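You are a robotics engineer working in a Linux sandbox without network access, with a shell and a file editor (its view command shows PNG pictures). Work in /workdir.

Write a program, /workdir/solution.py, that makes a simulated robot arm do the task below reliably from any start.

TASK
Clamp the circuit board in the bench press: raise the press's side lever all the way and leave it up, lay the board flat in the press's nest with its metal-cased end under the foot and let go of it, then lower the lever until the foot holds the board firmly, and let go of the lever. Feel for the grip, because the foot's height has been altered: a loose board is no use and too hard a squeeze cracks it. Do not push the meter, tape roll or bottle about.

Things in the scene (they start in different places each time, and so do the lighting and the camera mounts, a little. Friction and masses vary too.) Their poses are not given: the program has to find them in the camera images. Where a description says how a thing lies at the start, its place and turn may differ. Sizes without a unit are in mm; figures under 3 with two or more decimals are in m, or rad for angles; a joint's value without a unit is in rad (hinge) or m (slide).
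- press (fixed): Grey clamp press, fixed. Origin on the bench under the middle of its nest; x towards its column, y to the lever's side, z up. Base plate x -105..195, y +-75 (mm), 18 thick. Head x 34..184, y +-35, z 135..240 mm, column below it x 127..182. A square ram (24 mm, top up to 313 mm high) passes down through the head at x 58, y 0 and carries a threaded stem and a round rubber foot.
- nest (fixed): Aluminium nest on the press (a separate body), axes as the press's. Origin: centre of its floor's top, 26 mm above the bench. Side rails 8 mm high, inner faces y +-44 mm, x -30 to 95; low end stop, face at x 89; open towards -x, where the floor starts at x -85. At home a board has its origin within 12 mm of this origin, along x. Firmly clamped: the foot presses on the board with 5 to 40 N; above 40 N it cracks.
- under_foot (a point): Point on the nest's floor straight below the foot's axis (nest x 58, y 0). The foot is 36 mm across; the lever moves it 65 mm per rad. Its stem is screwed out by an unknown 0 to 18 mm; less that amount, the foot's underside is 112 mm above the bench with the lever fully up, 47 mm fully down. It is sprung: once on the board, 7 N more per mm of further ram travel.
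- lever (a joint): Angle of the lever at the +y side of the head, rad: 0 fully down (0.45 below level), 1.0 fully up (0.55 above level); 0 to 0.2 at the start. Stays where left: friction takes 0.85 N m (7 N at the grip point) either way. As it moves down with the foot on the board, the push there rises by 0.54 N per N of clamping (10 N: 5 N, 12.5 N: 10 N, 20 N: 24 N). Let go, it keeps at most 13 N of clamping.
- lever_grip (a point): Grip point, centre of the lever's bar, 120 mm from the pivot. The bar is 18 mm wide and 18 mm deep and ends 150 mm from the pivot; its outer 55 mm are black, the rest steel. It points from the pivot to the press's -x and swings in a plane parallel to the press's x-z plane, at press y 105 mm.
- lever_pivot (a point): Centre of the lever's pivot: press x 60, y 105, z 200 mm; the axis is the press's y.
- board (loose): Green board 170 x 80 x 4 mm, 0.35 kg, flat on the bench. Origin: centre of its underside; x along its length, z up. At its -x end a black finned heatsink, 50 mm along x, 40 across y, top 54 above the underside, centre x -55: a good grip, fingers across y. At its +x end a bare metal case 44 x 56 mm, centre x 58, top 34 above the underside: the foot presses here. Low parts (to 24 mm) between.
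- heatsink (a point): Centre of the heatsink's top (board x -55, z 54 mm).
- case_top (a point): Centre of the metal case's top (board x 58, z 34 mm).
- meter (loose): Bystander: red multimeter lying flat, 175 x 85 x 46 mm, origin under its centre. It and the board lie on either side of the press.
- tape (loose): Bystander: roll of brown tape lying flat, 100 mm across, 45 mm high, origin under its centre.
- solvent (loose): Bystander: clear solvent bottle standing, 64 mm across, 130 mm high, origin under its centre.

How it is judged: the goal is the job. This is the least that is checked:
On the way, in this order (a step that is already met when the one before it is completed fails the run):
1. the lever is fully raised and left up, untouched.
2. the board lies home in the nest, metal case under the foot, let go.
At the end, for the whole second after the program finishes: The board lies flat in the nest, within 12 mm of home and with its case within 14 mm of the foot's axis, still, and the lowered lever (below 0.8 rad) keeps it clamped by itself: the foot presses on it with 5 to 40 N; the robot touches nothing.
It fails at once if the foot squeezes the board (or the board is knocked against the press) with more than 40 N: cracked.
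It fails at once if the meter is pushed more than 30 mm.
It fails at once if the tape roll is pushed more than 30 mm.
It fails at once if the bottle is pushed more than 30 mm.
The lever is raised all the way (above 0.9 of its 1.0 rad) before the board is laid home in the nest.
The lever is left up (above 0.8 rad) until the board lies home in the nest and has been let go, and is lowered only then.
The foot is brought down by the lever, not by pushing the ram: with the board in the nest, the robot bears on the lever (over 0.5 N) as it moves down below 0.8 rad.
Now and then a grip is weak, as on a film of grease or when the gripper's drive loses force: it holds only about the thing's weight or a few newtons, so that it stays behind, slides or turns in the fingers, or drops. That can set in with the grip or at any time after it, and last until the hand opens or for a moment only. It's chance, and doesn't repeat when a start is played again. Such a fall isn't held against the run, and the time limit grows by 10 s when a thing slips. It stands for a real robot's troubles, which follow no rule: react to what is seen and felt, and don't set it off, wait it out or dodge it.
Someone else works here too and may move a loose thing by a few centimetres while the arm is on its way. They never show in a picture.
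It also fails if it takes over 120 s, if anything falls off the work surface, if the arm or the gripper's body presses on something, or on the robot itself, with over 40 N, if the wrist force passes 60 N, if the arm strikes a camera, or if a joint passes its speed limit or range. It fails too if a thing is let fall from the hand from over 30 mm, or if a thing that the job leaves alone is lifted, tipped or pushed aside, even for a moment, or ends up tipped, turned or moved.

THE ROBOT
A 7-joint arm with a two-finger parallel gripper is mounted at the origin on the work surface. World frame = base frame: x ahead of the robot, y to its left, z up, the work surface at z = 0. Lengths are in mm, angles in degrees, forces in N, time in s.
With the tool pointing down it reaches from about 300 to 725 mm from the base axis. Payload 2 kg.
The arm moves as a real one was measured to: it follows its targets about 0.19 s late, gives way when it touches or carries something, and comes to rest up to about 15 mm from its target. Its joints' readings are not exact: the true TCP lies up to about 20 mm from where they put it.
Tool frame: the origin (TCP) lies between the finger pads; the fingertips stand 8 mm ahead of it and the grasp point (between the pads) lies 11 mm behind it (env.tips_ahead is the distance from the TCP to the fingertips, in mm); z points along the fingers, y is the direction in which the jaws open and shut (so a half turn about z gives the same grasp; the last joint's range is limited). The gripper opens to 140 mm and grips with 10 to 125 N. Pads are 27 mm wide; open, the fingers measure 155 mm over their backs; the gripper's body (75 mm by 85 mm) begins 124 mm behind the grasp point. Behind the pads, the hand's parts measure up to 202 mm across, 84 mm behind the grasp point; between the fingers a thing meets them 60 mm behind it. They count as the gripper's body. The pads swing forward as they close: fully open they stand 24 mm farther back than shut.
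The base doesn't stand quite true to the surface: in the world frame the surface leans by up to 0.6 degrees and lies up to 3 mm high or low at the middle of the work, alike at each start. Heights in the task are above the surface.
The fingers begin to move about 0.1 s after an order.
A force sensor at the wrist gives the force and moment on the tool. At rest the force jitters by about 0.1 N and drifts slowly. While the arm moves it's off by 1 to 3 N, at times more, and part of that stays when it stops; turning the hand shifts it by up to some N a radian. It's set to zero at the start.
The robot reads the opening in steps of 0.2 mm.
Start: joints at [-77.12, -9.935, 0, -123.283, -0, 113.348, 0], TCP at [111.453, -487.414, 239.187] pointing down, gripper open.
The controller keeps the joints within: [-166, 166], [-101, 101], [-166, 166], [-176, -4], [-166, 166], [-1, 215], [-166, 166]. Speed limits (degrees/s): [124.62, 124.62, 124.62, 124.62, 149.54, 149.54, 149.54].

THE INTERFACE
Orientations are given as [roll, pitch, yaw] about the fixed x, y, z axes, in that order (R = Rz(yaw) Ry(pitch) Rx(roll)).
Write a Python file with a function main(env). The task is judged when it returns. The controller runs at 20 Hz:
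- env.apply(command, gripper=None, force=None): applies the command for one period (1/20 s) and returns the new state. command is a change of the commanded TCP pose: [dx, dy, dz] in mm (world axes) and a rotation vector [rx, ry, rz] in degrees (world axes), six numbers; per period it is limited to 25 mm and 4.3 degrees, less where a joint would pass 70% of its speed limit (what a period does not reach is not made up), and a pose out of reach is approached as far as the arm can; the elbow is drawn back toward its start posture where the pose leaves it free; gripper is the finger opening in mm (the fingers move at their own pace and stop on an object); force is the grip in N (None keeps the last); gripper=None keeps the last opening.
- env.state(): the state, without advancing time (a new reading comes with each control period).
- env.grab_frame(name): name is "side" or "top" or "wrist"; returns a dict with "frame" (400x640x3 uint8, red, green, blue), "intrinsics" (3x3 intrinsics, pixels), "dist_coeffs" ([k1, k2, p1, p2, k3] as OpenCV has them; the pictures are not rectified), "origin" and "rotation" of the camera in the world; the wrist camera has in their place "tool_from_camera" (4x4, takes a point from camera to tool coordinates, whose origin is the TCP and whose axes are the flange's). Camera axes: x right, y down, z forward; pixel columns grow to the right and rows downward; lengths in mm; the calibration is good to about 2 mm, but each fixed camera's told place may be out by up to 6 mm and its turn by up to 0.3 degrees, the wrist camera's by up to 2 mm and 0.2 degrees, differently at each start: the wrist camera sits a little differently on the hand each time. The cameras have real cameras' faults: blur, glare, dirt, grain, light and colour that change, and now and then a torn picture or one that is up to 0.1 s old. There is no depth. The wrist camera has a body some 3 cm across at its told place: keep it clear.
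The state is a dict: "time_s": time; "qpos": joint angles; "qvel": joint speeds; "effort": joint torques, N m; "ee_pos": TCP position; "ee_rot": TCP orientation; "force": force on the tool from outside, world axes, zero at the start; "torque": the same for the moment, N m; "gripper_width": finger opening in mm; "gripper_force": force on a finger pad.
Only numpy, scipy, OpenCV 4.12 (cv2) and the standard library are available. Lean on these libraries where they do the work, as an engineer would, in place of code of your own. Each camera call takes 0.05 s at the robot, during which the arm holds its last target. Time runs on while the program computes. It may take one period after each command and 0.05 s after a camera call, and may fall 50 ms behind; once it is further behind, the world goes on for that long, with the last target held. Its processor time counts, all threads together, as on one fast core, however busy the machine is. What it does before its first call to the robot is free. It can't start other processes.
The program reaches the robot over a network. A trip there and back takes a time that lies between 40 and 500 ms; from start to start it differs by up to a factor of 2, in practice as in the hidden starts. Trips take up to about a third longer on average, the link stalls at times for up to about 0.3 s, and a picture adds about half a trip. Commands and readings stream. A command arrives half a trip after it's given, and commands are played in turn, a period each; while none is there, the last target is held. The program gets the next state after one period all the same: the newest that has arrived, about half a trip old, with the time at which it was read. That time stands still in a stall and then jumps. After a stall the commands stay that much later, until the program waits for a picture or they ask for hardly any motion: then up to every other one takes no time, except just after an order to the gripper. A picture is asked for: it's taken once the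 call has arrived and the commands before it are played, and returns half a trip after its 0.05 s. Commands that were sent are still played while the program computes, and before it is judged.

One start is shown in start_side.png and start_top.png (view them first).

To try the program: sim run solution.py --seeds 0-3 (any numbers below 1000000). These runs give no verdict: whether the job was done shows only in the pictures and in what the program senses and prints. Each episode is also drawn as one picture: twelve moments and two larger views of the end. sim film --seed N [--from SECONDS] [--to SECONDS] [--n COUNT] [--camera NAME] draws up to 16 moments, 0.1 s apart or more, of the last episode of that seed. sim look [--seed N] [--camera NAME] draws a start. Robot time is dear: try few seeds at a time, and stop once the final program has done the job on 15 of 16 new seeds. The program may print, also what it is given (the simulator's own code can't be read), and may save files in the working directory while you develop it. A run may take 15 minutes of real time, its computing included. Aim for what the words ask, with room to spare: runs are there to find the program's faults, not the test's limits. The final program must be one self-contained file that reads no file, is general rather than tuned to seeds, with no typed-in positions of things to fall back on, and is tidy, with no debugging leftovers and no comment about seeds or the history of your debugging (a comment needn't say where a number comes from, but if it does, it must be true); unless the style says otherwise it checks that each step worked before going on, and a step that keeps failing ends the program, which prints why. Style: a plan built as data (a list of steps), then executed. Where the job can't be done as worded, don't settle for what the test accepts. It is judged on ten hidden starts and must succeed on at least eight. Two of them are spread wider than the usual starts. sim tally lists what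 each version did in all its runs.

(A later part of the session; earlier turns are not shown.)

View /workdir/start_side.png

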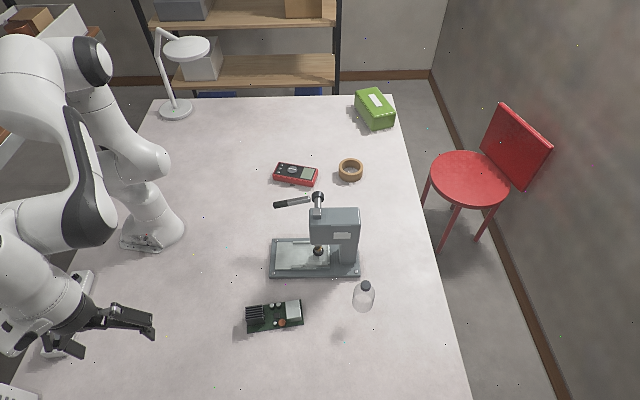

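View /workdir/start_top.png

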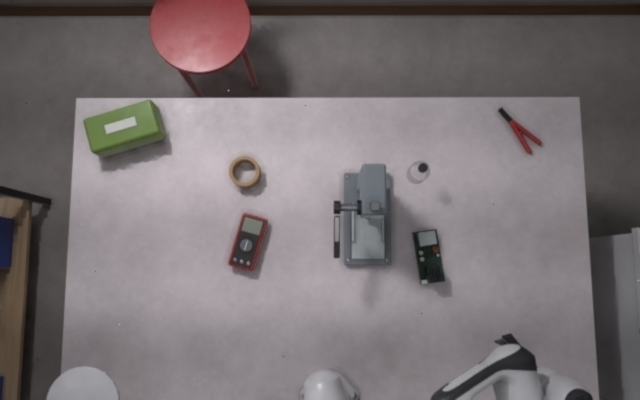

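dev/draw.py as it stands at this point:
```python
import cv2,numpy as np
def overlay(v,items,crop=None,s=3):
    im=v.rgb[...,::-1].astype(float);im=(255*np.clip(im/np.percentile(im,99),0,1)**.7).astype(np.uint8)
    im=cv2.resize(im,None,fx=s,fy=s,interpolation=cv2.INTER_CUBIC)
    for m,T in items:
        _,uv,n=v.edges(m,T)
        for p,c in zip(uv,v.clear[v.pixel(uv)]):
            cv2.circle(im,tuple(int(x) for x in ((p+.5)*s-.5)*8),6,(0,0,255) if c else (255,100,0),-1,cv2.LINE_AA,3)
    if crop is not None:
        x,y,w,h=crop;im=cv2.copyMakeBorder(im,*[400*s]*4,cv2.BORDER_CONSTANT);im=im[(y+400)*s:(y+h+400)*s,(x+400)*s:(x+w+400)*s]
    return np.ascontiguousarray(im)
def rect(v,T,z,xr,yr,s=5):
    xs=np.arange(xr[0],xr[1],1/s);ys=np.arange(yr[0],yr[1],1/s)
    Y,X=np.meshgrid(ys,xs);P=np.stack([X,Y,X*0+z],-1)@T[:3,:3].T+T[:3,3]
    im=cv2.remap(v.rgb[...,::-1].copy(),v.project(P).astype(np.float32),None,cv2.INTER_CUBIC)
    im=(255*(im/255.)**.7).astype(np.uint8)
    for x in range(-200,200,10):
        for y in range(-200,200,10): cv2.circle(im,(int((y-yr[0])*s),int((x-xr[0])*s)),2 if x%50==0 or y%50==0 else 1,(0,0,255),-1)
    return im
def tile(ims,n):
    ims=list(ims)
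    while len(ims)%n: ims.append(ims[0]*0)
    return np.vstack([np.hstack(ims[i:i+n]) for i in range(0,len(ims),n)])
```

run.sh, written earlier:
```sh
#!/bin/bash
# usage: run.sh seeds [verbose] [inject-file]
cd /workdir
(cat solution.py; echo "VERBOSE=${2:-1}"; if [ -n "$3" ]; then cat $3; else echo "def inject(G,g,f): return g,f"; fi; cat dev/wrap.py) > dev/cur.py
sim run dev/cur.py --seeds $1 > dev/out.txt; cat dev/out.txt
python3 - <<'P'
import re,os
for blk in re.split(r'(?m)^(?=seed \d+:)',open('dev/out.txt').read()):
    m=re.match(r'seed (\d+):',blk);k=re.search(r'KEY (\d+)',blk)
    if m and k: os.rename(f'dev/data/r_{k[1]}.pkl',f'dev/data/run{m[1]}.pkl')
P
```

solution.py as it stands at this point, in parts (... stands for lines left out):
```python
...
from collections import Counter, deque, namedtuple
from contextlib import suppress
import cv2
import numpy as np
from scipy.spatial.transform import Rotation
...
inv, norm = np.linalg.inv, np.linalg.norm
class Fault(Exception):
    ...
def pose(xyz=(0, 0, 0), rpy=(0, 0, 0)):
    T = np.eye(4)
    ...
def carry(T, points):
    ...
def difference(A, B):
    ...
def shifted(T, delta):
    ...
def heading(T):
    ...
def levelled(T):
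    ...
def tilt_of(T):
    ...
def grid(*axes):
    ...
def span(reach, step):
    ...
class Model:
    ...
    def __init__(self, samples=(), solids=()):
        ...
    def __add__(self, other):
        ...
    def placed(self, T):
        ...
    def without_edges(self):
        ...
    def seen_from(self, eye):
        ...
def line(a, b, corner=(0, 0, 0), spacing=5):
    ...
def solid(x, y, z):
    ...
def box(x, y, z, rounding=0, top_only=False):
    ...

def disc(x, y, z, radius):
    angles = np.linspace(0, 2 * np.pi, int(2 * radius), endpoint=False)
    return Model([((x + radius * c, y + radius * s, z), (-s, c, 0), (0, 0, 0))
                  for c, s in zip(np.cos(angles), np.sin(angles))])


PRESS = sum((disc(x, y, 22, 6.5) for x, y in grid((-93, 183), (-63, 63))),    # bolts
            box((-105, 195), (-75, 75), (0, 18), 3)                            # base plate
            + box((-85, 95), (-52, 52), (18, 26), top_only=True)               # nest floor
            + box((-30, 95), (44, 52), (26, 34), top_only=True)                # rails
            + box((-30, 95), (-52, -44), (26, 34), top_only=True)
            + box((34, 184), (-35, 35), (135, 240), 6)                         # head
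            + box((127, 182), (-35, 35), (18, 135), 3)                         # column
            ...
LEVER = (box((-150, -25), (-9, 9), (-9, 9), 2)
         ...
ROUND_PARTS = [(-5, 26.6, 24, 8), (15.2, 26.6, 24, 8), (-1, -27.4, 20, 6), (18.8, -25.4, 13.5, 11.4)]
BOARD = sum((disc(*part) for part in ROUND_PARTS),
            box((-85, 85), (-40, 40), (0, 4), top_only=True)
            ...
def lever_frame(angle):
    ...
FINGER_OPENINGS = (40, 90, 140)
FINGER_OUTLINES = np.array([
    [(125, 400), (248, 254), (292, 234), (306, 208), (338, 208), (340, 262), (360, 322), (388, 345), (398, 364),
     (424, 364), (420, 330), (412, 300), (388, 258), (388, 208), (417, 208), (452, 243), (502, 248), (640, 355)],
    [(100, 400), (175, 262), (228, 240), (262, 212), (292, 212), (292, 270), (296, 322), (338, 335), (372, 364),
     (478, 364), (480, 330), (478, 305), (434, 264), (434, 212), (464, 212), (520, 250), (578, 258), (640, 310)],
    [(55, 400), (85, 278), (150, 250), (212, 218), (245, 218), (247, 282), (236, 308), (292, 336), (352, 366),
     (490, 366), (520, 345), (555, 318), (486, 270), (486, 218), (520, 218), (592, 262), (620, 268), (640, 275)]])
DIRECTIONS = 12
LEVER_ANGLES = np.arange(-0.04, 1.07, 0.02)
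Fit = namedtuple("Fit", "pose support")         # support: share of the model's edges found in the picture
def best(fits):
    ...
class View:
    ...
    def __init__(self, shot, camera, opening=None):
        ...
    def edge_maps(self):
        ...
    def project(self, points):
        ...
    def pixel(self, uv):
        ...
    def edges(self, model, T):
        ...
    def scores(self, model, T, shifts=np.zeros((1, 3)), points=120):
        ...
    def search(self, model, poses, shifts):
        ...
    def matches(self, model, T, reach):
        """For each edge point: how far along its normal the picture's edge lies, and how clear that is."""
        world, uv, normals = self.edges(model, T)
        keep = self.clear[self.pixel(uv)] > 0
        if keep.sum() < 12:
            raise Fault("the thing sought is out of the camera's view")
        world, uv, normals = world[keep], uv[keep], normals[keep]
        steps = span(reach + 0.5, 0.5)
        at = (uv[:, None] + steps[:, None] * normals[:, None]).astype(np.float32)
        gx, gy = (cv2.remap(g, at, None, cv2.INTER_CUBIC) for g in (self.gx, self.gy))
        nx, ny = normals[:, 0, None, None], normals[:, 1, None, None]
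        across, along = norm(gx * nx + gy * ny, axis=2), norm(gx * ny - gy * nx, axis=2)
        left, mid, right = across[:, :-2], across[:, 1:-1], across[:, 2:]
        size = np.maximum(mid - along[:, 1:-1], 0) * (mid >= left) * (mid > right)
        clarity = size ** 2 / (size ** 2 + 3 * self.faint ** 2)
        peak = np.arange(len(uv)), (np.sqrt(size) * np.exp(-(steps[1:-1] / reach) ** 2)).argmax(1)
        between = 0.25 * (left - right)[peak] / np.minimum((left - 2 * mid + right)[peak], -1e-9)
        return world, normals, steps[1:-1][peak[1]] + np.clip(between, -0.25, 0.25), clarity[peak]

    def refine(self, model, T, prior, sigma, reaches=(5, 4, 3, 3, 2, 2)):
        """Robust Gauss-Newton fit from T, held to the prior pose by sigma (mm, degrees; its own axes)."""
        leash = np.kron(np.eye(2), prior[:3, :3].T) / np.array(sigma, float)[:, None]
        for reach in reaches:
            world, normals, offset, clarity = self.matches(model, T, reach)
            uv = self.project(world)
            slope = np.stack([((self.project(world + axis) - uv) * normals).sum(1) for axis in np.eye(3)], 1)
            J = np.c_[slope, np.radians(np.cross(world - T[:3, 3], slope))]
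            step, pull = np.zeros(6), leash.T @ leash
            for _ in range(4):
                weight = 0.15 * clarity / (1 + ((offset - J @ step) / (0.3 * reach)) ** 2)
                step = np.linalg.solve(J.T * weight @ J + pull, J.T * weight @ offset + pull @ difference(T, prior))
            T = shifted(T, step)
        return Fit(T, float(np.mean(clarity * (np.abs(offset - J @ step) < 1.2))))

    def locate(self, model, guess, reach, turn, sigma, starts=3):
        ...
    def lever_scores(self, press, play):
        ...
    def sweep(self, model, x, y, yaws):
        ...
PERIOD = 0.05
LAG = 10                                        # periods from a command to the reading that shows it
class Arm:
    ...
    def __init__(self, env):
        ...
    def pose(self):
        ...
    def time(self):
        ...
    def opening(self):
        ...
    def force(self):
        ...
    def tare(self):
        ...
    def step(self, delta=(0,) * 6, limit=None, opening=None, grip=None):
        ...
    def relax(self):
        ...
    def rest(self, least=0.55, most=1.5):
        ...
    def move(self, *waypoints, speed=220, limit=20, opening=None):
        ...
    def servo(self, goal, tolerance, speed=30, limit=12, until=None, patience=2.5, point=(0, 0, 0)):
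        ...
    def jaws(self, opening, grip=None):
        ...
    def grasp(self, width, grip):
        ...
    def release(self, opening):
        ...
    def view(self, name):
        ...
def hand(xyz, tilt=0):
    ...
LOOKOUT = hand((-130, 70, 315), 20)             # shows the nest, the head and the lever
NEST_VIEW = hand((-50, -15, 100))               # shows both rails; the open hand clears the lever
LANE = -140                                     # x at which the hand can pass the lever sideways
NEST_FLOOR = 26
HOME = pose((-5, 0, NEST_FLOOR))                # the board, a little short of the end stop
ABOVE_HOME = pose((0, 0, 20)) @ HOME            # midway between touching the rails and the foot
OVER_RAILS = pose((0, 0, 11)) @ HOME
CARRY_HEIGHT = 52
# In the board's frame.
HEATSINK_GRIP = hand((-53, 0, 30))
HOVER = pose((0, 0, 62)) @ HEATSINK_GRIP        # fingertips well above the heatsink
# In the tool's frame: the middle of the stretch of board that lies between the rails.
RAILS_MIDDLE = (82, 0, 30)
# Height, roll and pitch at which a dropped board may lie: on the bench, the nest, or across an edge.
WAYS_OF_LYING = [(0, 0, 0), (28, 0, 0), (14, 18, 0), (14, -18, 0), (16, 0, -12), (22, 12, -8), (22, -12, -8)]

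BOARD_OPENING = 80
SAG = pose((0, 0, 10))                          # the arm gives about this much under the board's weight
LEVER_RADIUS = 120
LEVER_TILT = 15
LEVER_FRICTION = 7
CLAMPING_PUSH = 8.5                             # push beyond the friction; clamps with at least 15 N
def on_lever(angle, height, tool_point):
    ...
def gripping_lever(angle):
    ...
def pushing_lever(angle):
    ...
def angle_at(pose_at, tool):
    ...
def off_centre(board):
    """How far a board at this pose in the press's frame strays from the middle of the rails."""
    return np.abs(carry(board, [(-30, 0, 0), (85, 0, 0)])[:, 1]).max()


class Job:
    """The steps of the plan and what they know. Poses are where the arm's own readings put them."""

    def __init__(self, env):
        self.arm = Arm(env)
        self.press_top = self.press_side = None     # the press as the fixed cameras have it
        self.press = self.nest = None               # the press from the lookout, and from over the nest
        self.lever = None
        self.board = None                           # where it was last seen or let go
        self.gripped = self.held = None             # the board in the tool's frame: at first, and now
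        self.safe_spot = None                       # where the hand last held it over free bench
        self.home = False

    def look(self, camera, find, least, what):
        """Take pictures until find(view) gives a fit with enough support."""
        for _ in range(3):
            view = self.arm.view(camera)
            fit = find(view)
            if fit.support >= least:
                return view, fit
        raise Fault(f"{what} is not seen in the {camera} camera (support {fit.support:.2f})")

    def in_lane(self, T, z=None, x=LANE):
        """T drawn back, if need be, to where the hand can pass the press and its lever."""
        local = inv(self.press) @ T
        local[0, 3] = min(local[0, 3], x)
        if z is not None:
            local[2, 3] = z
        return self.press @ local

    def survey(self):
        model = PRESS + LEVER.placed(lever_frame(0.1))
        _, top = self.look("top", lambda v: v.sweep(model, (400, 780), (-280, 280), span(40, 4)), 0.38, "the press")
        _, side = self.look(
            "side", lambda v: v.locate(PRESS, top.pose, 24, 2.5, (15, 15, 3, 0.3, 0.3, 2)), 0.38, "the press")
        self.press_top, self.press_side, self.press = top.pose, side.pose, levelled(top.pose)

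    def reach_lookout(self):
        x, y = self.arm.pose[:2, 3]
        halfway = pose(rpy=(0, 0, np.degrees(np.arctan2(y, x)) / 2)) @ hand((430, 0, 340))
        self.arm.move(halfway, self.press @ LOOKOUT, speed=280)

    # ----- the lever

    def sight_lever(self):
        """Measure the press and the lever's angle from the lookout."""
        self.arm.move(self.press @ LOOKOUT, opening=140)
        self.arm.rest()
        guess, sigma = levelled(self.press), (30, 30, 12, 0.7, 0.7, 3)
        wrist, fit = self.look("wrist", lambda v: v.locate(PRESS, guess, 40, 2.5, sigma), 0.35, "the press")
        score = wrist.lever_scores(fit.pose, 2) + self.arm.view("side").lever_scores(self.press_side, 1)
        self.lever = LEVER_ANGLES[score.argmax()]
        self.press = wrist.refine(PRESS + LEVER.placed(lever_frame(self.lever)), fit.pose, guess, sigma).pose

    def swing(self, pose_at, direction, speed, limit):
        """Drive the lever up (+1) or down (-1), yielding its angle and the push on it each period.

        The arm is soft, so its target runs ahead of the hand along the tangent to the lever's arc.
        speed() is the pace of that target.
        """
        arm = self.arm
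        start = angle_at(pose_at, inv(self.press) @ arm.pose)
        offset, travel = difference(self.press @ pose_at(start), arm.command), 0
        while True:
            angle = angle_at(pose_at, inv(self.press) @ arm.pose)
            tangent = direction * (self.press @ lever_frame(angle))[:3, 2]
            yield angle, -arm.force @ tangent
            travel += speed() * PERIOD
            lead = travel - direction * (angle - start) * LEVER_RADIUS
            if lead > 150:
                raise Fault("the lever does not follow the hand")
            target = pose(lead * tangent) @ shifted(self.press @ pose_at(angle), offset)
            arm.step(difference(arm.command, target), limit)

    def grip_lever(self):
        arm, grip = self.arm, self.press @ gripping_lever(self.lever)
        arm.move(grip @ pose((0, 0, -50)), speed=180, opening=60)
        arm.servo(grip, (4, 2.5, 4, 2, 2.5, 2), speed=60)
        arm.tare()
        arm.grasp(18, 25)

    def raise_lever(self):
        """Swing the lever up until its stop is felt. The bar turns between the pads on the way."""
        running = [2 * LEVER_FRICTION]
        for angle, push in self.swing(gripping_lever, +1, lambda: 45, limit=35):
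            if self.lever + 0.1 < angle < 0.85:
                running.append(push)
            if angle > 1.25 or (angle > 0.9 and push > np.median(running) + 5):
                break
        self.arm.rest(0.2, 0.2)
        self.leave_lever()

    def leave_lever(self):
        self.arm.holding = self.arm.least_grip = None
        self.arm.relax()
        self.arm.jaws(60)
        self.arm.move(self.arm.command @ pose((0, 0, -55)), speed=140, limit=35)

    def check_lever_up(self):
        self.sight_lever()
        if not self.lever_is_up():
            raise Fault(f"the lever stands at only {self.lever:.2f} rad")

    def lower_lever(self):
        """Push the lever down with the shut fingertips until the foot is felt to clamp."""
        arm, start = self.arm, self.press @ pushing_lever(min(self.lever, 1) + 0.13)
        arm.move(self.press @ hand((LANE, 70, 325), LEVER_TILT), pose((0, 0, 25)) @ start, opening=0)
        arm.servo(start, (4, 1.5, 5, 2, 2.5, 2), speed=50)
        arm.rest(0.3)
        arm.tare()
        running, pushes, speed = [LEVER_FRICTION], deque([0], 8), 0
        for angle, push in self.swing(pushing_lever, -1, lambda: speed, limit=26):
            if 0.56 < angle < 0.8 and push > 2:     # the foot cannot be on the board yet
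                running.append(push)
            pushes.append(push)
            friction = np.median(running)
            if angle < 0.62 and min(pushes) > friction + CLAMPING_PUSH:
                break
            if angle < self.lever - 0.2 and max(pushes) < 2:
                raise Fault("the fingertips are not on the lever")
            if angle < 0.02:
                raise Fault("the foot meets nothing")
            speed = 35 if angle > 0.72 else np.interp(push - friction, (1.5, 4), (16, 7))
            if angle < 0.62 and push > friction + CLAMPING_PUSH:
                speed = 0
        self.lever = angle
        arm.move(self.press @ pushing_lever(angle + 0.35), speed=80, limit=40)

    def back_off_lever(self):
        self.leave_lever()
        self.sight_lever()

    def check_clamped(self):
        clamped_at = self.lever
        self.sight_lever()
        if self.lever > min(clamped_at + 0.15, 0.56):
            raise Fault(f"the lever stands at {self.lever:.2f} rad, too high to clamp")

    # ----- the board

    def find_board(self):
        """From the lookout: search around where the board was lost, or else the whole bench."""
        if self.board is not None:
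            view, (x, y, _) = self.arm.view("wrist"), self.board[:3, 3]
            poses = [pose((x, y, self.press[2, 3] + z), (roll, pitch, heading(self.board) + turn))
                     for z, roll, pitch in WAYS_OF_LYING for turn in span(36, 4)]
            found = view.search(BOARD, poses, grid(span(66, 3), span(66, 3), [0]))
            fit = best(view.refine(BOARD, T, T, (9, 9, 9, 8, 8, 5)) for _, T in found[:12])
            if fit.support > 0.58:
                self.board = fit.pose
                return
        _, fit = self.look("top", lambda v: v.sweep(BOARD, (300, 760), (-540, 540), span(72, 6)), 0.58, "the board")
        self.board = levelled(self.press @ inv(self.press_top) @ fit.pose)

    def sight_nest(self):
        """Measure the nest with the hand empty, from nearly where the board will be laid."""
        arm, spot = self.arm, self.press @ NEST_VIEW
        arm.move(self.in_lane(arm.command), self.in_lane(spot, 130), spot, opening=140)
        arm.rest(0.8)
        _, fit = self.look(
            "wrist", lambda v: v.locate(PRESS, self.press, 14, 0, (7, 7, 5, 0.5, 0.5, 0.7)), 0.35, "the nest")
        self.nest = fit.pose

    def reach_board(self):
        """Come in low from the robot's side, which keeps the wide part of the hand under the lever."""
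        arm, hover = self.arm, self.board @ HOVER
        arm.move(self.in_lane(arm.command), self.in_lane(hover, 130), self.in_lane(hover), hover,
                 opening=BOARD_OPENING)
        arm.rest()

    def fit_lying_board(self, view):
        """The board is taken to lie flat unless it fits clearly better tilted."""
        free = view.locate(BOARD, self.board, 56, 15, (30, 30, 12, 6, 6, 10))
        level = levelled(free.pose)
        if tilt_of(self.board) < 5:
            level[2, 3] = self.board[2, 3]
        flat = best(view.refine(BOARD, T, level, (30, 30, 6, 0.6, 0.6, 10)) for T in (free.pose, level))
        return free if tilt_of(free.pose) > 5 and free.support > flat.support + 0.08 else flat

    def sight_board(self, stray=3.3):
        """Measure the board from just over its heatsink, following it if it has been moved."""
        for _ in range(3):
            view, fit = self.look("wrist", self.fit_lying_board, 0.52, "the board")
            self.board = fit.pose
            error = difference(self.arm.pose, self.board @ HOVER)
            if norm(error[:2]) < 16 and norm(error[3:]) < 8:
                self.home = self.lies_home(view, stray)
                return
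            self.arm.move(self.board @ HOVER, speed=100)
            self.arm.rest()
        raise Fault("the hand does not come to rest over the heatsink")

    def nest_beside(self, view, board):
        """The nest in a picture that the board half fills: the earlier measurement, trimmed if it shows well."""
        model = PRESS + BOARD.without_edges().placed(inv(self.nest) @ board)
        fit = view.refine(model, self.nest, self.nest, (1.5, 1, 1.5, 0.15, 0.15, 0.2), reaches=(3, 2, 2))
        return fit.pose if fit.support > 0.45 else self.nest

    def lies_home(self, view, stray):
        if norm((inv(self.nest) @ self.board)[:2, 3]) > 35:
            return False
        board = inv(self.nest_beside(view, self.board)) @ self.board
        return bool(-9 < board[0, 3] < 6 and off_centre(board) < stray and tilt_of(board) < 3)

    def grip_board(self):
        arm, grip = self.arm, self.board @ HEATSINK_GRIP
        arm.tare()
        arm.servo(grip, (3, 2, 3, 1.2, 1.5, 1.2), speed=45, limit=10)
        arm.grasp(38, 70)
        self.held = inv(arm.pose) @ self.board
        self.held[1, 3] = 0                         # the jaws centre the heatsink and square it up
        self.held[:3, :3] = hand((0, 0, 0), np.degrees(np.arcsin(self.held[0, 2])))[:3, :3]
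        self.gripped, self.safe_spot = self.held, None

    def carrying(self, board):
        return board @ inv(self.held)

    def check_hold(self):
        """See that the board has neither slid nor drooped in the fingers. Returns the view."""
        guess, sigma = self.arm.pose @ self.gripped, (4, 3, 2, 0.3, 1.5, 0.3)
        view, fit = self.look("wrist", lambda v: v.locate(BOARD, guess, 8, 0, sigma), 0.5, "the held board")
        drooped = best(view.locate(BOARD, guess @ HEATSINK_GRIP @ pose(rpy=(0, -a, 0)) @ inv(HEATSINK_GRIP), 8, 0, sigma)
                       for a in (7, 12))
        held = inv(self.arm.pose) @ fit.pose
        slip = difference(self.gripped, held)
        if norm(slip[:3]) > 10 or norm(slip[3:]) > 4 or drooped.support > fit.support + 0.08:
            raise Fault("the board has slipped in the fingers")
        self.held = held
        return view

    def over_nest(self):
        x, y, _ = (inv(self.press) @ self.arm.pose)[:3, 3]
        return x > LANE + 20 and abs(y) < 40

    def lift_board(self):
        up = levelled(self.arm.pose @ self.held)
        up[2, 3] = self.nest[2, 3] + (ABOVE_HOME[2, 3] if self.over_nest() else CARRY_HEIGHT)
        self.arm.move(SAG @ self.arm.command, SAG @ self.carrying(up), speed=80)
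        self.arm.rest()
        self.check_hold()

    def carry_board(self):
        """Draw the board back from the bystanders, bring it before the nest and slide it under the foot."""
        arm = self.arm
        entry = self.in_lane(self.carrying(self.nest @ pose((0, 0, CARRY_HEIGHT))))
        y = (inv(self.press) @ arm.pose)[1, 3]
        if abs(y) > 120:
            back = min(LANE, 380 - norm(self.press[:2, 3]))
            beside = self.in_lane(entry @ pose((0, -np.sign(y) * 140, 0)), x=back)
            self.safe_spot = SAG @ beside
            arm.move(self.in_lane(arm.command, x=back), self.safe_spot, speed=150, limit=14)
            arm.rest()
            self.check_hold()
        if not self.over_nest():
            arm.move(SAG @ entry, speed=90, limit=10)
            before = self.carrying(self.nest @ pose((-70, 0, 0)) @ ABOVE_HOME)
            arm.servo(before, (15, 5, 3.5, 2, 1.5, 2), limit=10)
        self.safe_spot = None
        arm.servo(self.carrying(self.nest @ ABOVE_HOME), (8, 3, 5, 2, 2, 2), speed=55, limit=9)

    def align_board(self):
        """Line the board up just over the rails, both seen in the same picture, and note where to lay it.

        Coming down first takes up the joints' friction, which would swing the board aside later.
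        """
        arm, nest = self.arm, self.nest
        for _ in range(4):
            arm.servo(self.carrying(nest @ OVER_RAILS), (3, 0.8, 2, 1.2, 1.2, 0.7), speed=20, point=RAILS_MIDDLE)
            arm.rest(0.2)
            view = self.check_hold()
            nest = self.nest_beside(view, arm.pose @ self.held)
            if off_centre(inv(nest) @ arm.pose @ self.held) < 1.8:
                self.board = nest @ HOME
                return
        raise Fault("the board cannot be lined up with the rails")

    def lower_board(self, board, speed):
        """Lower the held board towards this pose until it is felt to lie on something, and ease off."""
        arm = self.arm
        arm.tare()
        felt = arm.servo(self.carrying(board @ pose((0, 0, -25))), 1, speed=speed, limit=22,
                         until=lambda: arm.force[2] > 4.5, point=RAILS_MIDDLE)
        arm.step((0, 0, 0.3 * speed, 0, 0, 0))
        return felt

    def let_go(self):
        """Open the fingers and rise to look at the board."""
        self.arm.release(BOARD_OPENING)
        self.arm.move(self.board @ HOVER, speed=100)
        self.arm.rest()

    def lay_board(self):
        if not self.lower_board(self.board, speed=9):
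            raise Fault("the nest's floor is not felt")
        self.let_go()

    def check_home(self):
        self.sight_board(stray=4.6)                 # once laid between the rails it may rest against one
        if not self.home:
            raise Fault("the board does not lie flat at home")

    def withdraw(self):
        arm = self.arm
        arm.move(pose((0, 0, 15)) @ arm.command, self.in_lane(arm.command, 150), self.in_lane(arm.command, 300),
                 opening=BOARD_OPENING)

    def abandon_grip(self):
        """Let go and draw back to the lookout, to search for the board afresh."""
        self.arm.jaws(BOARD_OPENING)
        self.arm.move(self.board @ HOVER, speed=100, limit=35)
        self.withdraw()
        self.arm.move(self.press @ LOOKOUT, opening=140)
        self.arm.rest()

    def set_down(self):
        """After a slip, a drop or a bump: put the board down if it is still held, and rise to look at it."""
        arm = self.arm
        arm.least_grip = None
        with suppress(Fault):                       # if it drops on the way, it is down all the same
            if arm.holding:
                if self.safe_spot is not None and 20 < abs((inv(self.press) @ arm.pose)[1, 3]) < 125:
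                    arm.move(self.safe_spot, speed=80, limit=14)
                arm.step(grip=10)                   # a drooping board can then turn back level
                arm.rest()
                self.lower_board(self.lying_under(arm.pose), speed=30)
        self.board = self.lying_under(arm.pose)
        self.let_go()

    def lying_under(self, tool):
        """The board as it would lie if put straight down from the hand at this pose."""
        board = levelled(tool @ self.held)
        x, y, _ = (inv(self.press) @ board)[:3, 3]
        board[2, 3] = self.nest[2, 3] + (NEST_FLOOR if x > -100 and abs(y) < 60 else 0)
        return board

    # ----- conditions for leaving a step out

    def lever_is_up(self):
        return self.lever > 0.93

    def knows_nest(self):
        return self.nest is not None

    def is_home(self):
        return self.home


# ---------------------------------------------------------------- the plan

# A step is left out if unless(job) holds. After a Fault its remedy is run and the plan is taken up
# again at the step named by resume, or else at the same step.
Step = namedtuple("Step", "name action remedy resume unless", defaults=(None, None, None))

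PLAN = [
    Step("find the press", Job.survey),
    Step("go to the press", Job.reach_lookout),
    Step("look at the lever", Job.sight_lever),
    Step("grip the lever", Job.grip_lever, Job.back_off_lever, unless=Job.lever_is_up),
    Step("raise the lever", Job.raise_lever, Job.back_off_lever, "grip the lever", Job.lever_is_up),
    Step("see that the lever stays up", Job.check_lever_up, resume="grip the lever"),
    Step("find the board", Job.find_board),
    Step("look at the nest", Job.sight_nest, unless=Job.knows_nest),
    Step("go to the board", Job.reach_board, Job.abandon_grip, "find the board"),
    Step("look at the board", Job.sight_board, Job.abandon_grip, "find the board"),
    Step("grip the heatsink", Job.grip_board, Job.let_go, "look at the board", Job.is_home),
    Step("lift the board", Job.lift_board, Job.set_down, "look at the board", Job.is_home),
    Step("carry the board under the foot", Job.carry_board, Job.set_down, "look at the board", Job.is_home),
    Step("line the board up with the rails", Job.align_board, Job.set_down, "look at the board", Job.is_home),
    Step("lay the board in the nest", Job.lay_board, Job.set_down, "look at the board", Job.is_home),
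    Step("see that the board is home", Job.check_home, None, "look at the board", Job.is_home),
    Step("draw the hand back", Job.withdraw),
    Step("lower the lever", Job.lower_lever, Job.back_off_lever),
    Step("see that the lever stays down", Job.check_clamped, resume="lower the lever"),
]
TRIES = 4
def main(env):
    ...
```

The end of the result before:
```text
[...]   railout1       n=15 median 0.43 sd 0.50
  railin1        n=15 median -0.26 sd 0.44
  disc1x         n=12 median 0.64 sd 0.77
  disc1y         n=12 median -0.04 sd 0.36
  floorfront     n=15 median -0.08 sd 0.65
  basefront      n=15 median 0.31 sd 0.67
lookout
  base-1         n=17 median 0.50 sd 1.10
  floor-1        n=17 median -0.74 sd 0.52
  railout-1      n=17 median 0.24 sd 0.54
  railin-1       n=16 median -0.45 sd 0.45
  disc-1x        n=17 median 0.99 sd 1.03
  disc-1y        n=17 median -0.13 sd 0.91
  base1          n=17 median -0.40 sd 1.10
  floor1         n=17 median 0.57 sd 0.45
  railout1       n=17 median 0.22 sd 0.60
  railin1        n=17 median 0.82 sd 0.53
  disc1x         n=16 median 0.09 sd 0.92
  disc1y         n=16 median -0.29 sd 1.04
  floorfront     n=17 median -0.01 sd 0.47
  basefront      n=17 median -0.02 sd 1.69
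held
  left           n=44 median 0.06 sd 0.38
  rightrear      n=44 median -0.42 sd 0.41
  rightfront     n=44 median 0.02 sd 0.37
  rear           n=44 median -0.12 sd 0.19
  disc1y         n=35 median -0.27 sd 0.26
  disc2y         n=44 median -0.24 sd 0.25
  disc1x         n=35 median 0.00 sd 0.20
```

```bash
cd /workdir; cat > dev/bias.py <<'E'
import sys;sys.path[:0]=['dev','.']
from solution import *;from draw import *;import pickle
np.set_printoptions(precision=2,suppress=True,linewidth=200)
def press(fl,ro,bx=-93):
    return sum((disc(x, y, 22, 6.5) for x, y in grid((bx, 183), (-63, 63))),box((-105, 195), (-75, 75), (0, 18), 3)+ box((-85, 95), (-fl, fl), (18, 26), top_only=True)+ box((-30, 95), (44, ro), (26, 34), top_only=True)+ box((-30, 95), (-ro, -44), (26, 34), top_only=True)+ box((34, 184), (-35, 35), (135, 240), 6)+ box((127, 182), (-35, 35), (18, 135), 3)+ solid((44, 72), (-14, 14), (50, 250)))
ims=[]
for seed,truth in ((45,1.85),(46,1.85),(47,1.1)):
    r=pickle.load(open(f'dev/data/run{seed}.pkl','rb'));e=[e for e in r['ev'] if e[0].startswith('line')][-1];d=e[2];N=d['board']@inv(HOME)
    mk=lambda x:View(x[1],pose(x[2]['ee_pos'],x[2]['ee_rot'])@x[1]['tool_from_camera'],x[2]['gripper_width'])
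    v0=mk([x for x in r['fr'] if x[3].endswith('at the nest')][-1]);v1=mk([x for x in r['fr'] if x[3].startswith('line')][-1])
    B=e[3]@d['held'];print(seed,'truth',truth,'held',d['held'][:3,3],'board in nest',difference(HOME,inv(N)@B),'nest',difference(np.eye(4),inv(N)@d['nest']),'rpy',difference(levelled(N),N)[3:])
    for fl,ro in ((52,52),(53,53),(54,54)):
        M=press(fl,ro,-92.5);a=v0.refine(M,d['nest'],d['press'],(7,7,5,.5,.5,.7));Mb=M+BOARD.without_edges().placed(inv(N)@B)
        b=v1.refine(Mb,a.pose,a.pose,(5,5,3,.2,.2,.3),(4,3,2,2))
        print('   ',fl,difference(np.eye(4),inv(N)@a.pose),'%.2f'%a.support,difference(np.eye(4),inv(N)@b.pose),'%.2f'%b.support)
        if fl==53: ims+=[overlay(v0,[(M,a.pose)],(250,130,250,200),4),overlay(v1,[(Mb,b.pose),(BOARD,B)],(235,130,250,200),4)]
cv2.imwrite('c.png',tile(ims[2:],2))
E
python3 dev/bias.py
```

View /workdir/c.png

```text
45 truth 1.85 held [51.04 -0.63 31.21] board in nest [ 0.23  0.53 12.26  0.1  -0.5  -0.22] nest [ 0. -0. -0.  0. -0.  0.] rpy [ 0.98 -0.22  0.  ]
    52 [ 0.04  0.02 -0.03  0.   -0.   -0.02] 0.65 [ 1.01  0.62 -0.46  0.01 -0.   -0.01] 0.37
    53 [ 0.09  0.24 -1.3   0.07  0.05 -0.03] 0.71 [ 0.94  0.64 -0.71  0.08  0.06 -0.01] 0.46
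    54 [ 0.19  0.31 -1.93  0.12 -0.01 -0.05] 0.60 [ 1.    0.72 -1.58  0.12 -0.01 -0.03] 0.47
46 truth 1.85 held [50.25 -0.69 31.33] board in nest [-1.19 -0.32 13.01 -0.51 -0.11  0.38] nest [-0.31 -0.52 -0.09 -0.01 -0.    0.05] rpy [-0.37 -0.24 -0.  ]
    52 [-0.35 -0.53 -0.06 -0.   -0.    0.04] 0.68 [-0.01  0.14  0.06  0.   -0.01 -0.02] 0.52
    53 [-0.34 -0.38 -0.95  0.02  0.03 -0.09] 0.71 [ 0.05  0.25 -0.49  0.02  0.03 -0.13] 0.57
    54 [-0.23 -0.42 -1.05  0.06 -0.03 -0.  ] 0.56 [ 0.08  0.13 -0.81  0.07 -0.02 -0.08] 0.50
47 truth 1.1 held [52.47  0.03 30.61] board in nest [ 1.43  0.21 10.81  0.53 -0.38 -0.33] nest [ 0.48  0.07 -0.34 -0.   -0.   -0.02] rpy [-0.01 -0.42  0.  ]
    52 [ 0.42 -0.02 -0.07 -0.01  0.   -0.  ] 0.52 [-0.2   0.08  1.02 -0.01  0.01  0.05] 0.47
    53 [ 0.71  0.17 -2.28  0.02 -0.02  0.1 ] 0.61 [ 0.06  1.32 -2.17  0.02 -0.02  0.14] 0.58
    54 [ 0.89  0.49 -4.05 -0.    0.03  0.07] 0.57 [ 0.21  1.47 -3.87  0.    0.03  0.11] 0.58
```

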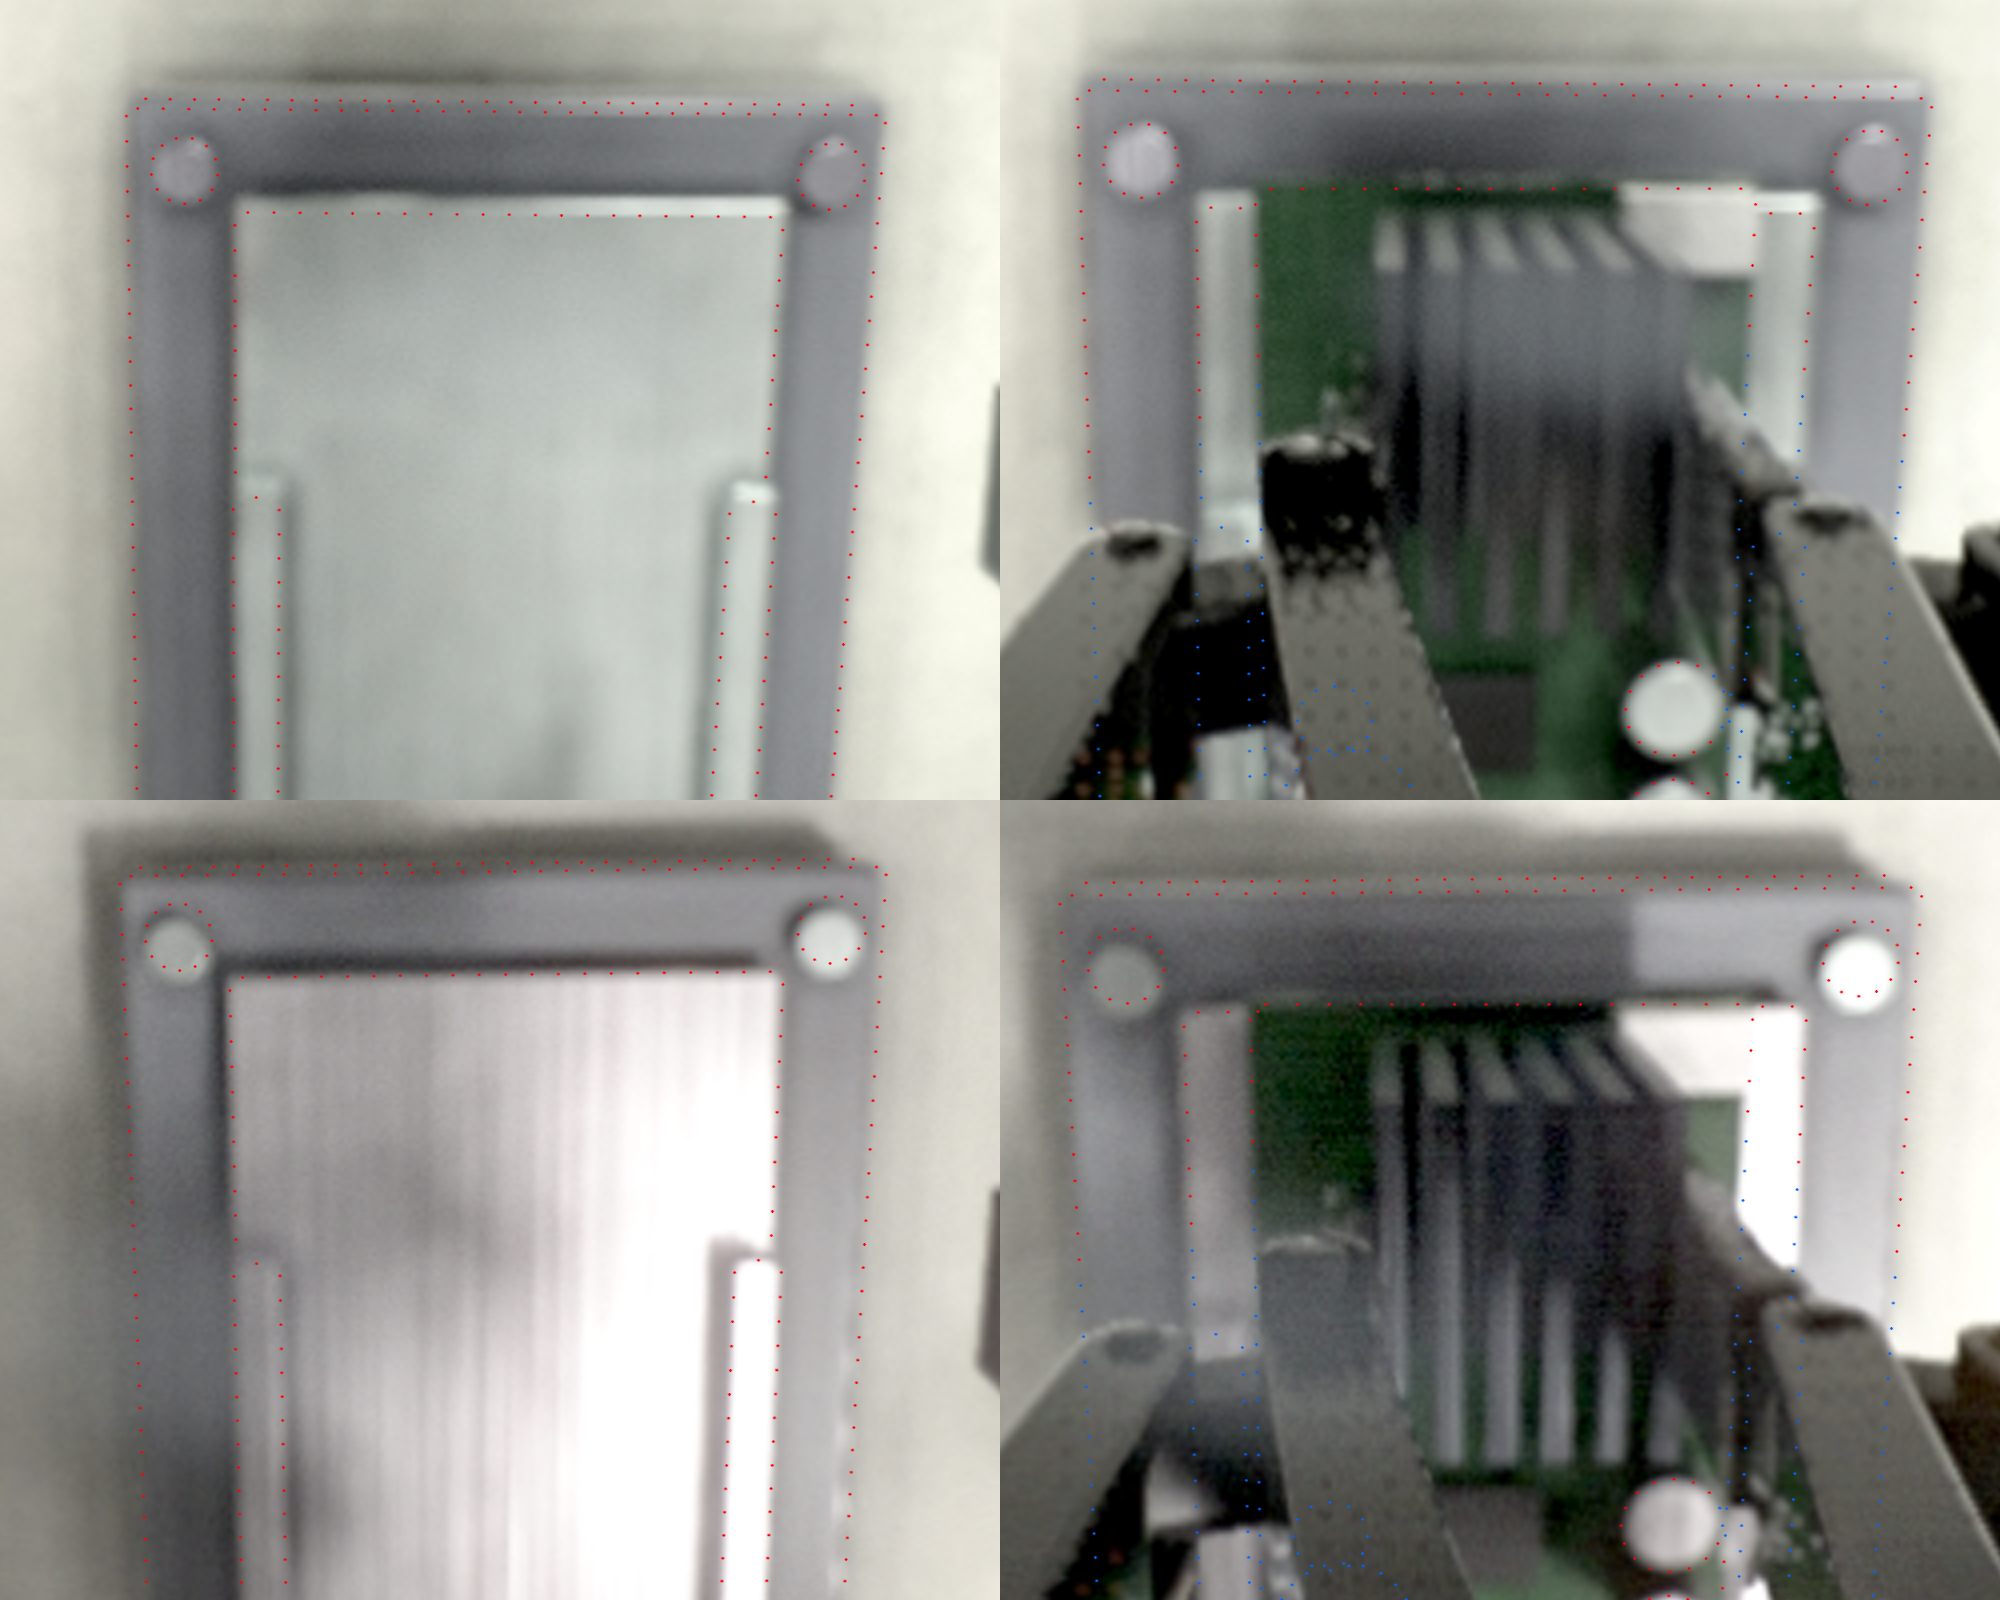

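```bash
cd /workdir; python3 - <<'E'
exec(open('dev/ed.py').read())
rep("(-52, 52)","(-53, 53)");rep("(44, 52)","(44, 53)");rep("(-52, -44)","(-53, -44)")
rep("grid((-93, 183), (-63, 63))),    # bolts","grid((-92.5, 183), (-63, 63))),  # bolts")
rep('''        if keep.sum() < 12:
            raise Fault("the thing sought is out of the camera's view")
''','''        if keep.sum() < 12:
            return None
''')
rep('''            world, normals, offset, clarity = self.matches(model, T, reach)
''','''            found = self.matches(model, T, reach)
            if found is None:
                return Fit(T, 0.0)
            world, normals, offset, clarity = found
''')
rep("float(np.mean(clarity * (np.abs(offset - J @ step) < 1.2)))","float(clarity @ (np.abs(offset - J @ step) < 1.2) / max(len(clarity), 50))")
rep('''and how clear that is."""''','''and how clear that is.

        None if too little of the model is in view.
        """''')
rep("        self.held = held\n","        self.held = held @ HELD_BIAS\n")
rep("HOVER = pose(","HELD_BIAS = pose((0, -0.9, 0))                  # half hidden by the fingers, it is seen a little off to +y\nHOVER = pose(")
rep('''        self.arm.rest(0.2, 0.2)
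        self.leave_lever()
''','''        self.lever = 1.0
        self.arm.rest(0.2, 0.2)
        self.leave_lever()
''')
between("    def survey(","    def reach_lookout",'''    def board_from_top(self):
        _, fit = self.look("top", lambda v: v.sweep(BOARD, (300, 760), (-540, 540), span(72, 6)), 0.58, "the board")
        return inv(self.press_top) @ fit.pose

    def survey(self):
        """Find the press and the board in the fixed cameras, while the arm is out of their way."""
        model = PRESS + LEVER.placed(lever_frame(0.1))
        _, top = self.look("top", lambda v: v.sweep(model, (400, 780), (-280, 280), span(40, 4)), 0.38, "the press")
        _, side = self.look(
            "side", lambda v: v.locate(PRESS, top.pose, 24, 2.5, (15, 15, 3, 0.3, 0.3, 2)), 0.38, "the press")
        self.press_top, self.press_side, self.press = top.pose, side.pose, levelled(top.pose)
        self.board_start = self.board_from_top()

''')
between("    def find_board(","    def sight_nest",'''    def find_board(self):
        """Start from the survey. If the board has been lost since, search around there, then the whole bench."""
        if self.board is None:
            self.board = levelled(self.press @ self.board_start)
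            return
        view, (x, y, _) = self.arm.view("wrist"), self.board[:3, 3]
        poses = [pose((x, y, self.press[2, 3] + z), (roll, pitch, heading(self.board) + turn))
                 for z, roll, pitch in WAYS_OF_LYING for turn in span(36, 4)]
        found = view.search(BOARD, poses, grid(span(75, 3), span(75, 3), [0]))
        fit = best(view.refine(BOARD, T, T, (9, 9, 9, 8, 8, 5)) for _, T in found[:12])
        self.board = fit.pose if fit.support > 0.58 else levelled(self.press @ self.board_from_top())

    def step_aside(self):
        """Uncover what the arm hid from the top camera."""
        self.arm.move(self.press @ pose((0, -260, 0)) @ LOOKOUT)
        self.arm.rest()

''')
rep('Step("find the press", Job.survey)','Step("find the press and the board", Job.survey)')
rep('Step("find the board", Job.find_board)','Step("find the board", Job.find_board, Job.step_aside)')
rep('''        self.lever = None
        self.board = None ''','''        self.lever = None
        self.board_start = None                     # the board at the start, in the press's frame
        self.board = None ''')
rep('''        self.home = False
''','''        self.aim = 0.0                              # sideways correction, learnt if the board lands on a rail
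        self.on_floor = False                       # it was last laid down as low as the nest's floor
        self.home = False
''')
rep("    def sight_board(self, stray=3.3):","    def sight_board(self):")
rep("self.lies_home(view, stray)\n","self.lies_home(view)\n")
between("    def lies_home(","    def grip_board",'''    def lies_home(self, view):
        """Close to a rail counts only if the board was felt to go down between the two."""
        if norm((inv(self.nest) @ self.board)[:2, 3]) > 35:
            return False
        board = inv(self.nest_beside(view, self.board)) @ self.board
        return -10 < board[0, 3] < 5 and off_centre(board) < (4.8 if self.on_floor else 3.2) and tilt_of(board) < 3

''')
rep("self.gripped, self.safe_spot = self.held, None","self.gripped, self.safe_spot, self.on_floor = self.held, None, False")
rep('''            arm.servo(self.carrying(nest @ OVER_RAILS), (3, 0.8, 2, 1.2, 1.2, 0.7), speed=20, point=RAILS_MIDDLE)
''','''            arm.servo(self.carrying(nest @ OVER_RAILS), (3, 0.8, 2, 1.2, 1.2, 0.7), speed=20, point=RAILS_MIDDLE)
''')
rep("        arm, nest = self.arm, self.nest\n","        arm, aim = self.arm, pose((0, self.aim, 0))\n        nest = self.nest @ aim\n")
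rep("            nest = self.nest_beside(view, arm.pose @ self.held)\n","            nest = self.nest_beside(view, arm.pose @ self.held) @ aim\n")
rep('''            raise Fault("the nest's floor is not felt")
''','''            raise Fault("the nest's floor is not felt")
        self.on_floor = (inv(self.board) @ self.arm.pose @ self.held)[2, 3] < 4
''')
between("    def check_home(","    def withdraw",'''    def check_home(self):
        self.sight_board()
        if not self.home:
            stray = carry(inv(self.nest) @ self.board, (30, 0, 0))[1]
            self.aim = np.clip(self.aim - 0.4 * stray, -2.5, 2.5)
            raise Fault("the board does not lie flat at home")

''')
save()
E
dev/run.sh 48-50 0 dev/inj.py
python3 - <<'E'
import pickle,numpy as np,cv2
o=[]
for s in range(30):
    d=pickle.load(open(f'/workdir/dev/data/start{s}.pkl','rb'))
    for a,b in((0,2),(1,3)):
        A,B=[cv2.GaussianBlur(d[i][1]['frame'].astype(np.float32).mean(2),(0,0),1.5) for i in (a,b)]
        g=lambda X:cv2.Sobel(np.log(X+10),-1,1,0)
        o.append((float(np.abs(g(A)-g(B)).mean()/np.abs(g(A)).mean()),s,a))
o.sort(reverse=True);print(o[:6])
cv2.imwrite('/workdir/c.png',np.vstack([np.hstack([pickle.load(open(f'/workdir/dev/data/start{s}.pkl','rb'))[i][1]['frame'][...,::-1] for i in (a,a+2)]) for _,s,a in o[:3]]))
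E
```

View /workdir/c.png

```text
seed 48: ran (64.85 s, 3.25 s of it while the program computed)
  peaks (forces smoothed over 0.04 s; joint_speed as a share of its limit): {'wrist_N': 24.15, 'joint_speed': 0.39}; upsets: ['board was moved 16 mm at 25.3 s']
  printed:
      rail 1 [4.  3.5 0.8 1.3] [4.2 3.2 0.9 2.5]
      rail -1 [-4.4 -3.6  0.8  1.4] [-4.5 -3.6  0.8  2.7]
    The board is clamped, after 63 s.
    KEY 373370
seed 49: ran (64.42 s, 2.97 s of it while the program computed)
  peaks (forces smoothed over 0.04 s; joint_speed as a share of its limit): {'wrist_N': 27.51, 'joint_speed': 0.43}; upsets: ['board was moved 26 mm at 25.7 s']
  printed:
      rail 1 [3.5 3.5 0.2 1.2] [4.1 3.6 0.2 2.6]
      rail -1 [-4.5 -4.1  1.1  1.2] [-4.7 -4.1  1.1  2.6]
    The board is clamped, after 63 s.
    KEY 367273
seed 50: ran (67.63 s, 2.93 s of it while the program computed)
  peaks (forces smoothed over 0.04 s; joint_speed as a share of its limit): {'wrist_N': 22.9, 'joint_speed': 0.37}
  printed:
      rail 1 [0.3 0.6 0.1 1.2] [4.2 5.2 0.1 2.5]
      rail -1 [-2.8 -3.5  0.8  1.2] [-3.1 -3.7  0.9  2.6]
    The board is clamped, after 66 s.
    KEY 383855
seed 48 drawn, picture: /workdir/pics/film_63_48.png
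seed 49 drawn, picture: /workdir/pics/film_63_49.png
seed 50 drawn, picture: /workdir/pics/film_63_50.png
3 run
[(0.2919906675815582, 9, 0), (0.2829315662384033, 4, 1), (0.2738926410675049, 21, 1), (0.24729889631271362, 13, 0), (0.24650315940380096, 16, 0), (0.24327681958675385, 17, 1)]
```

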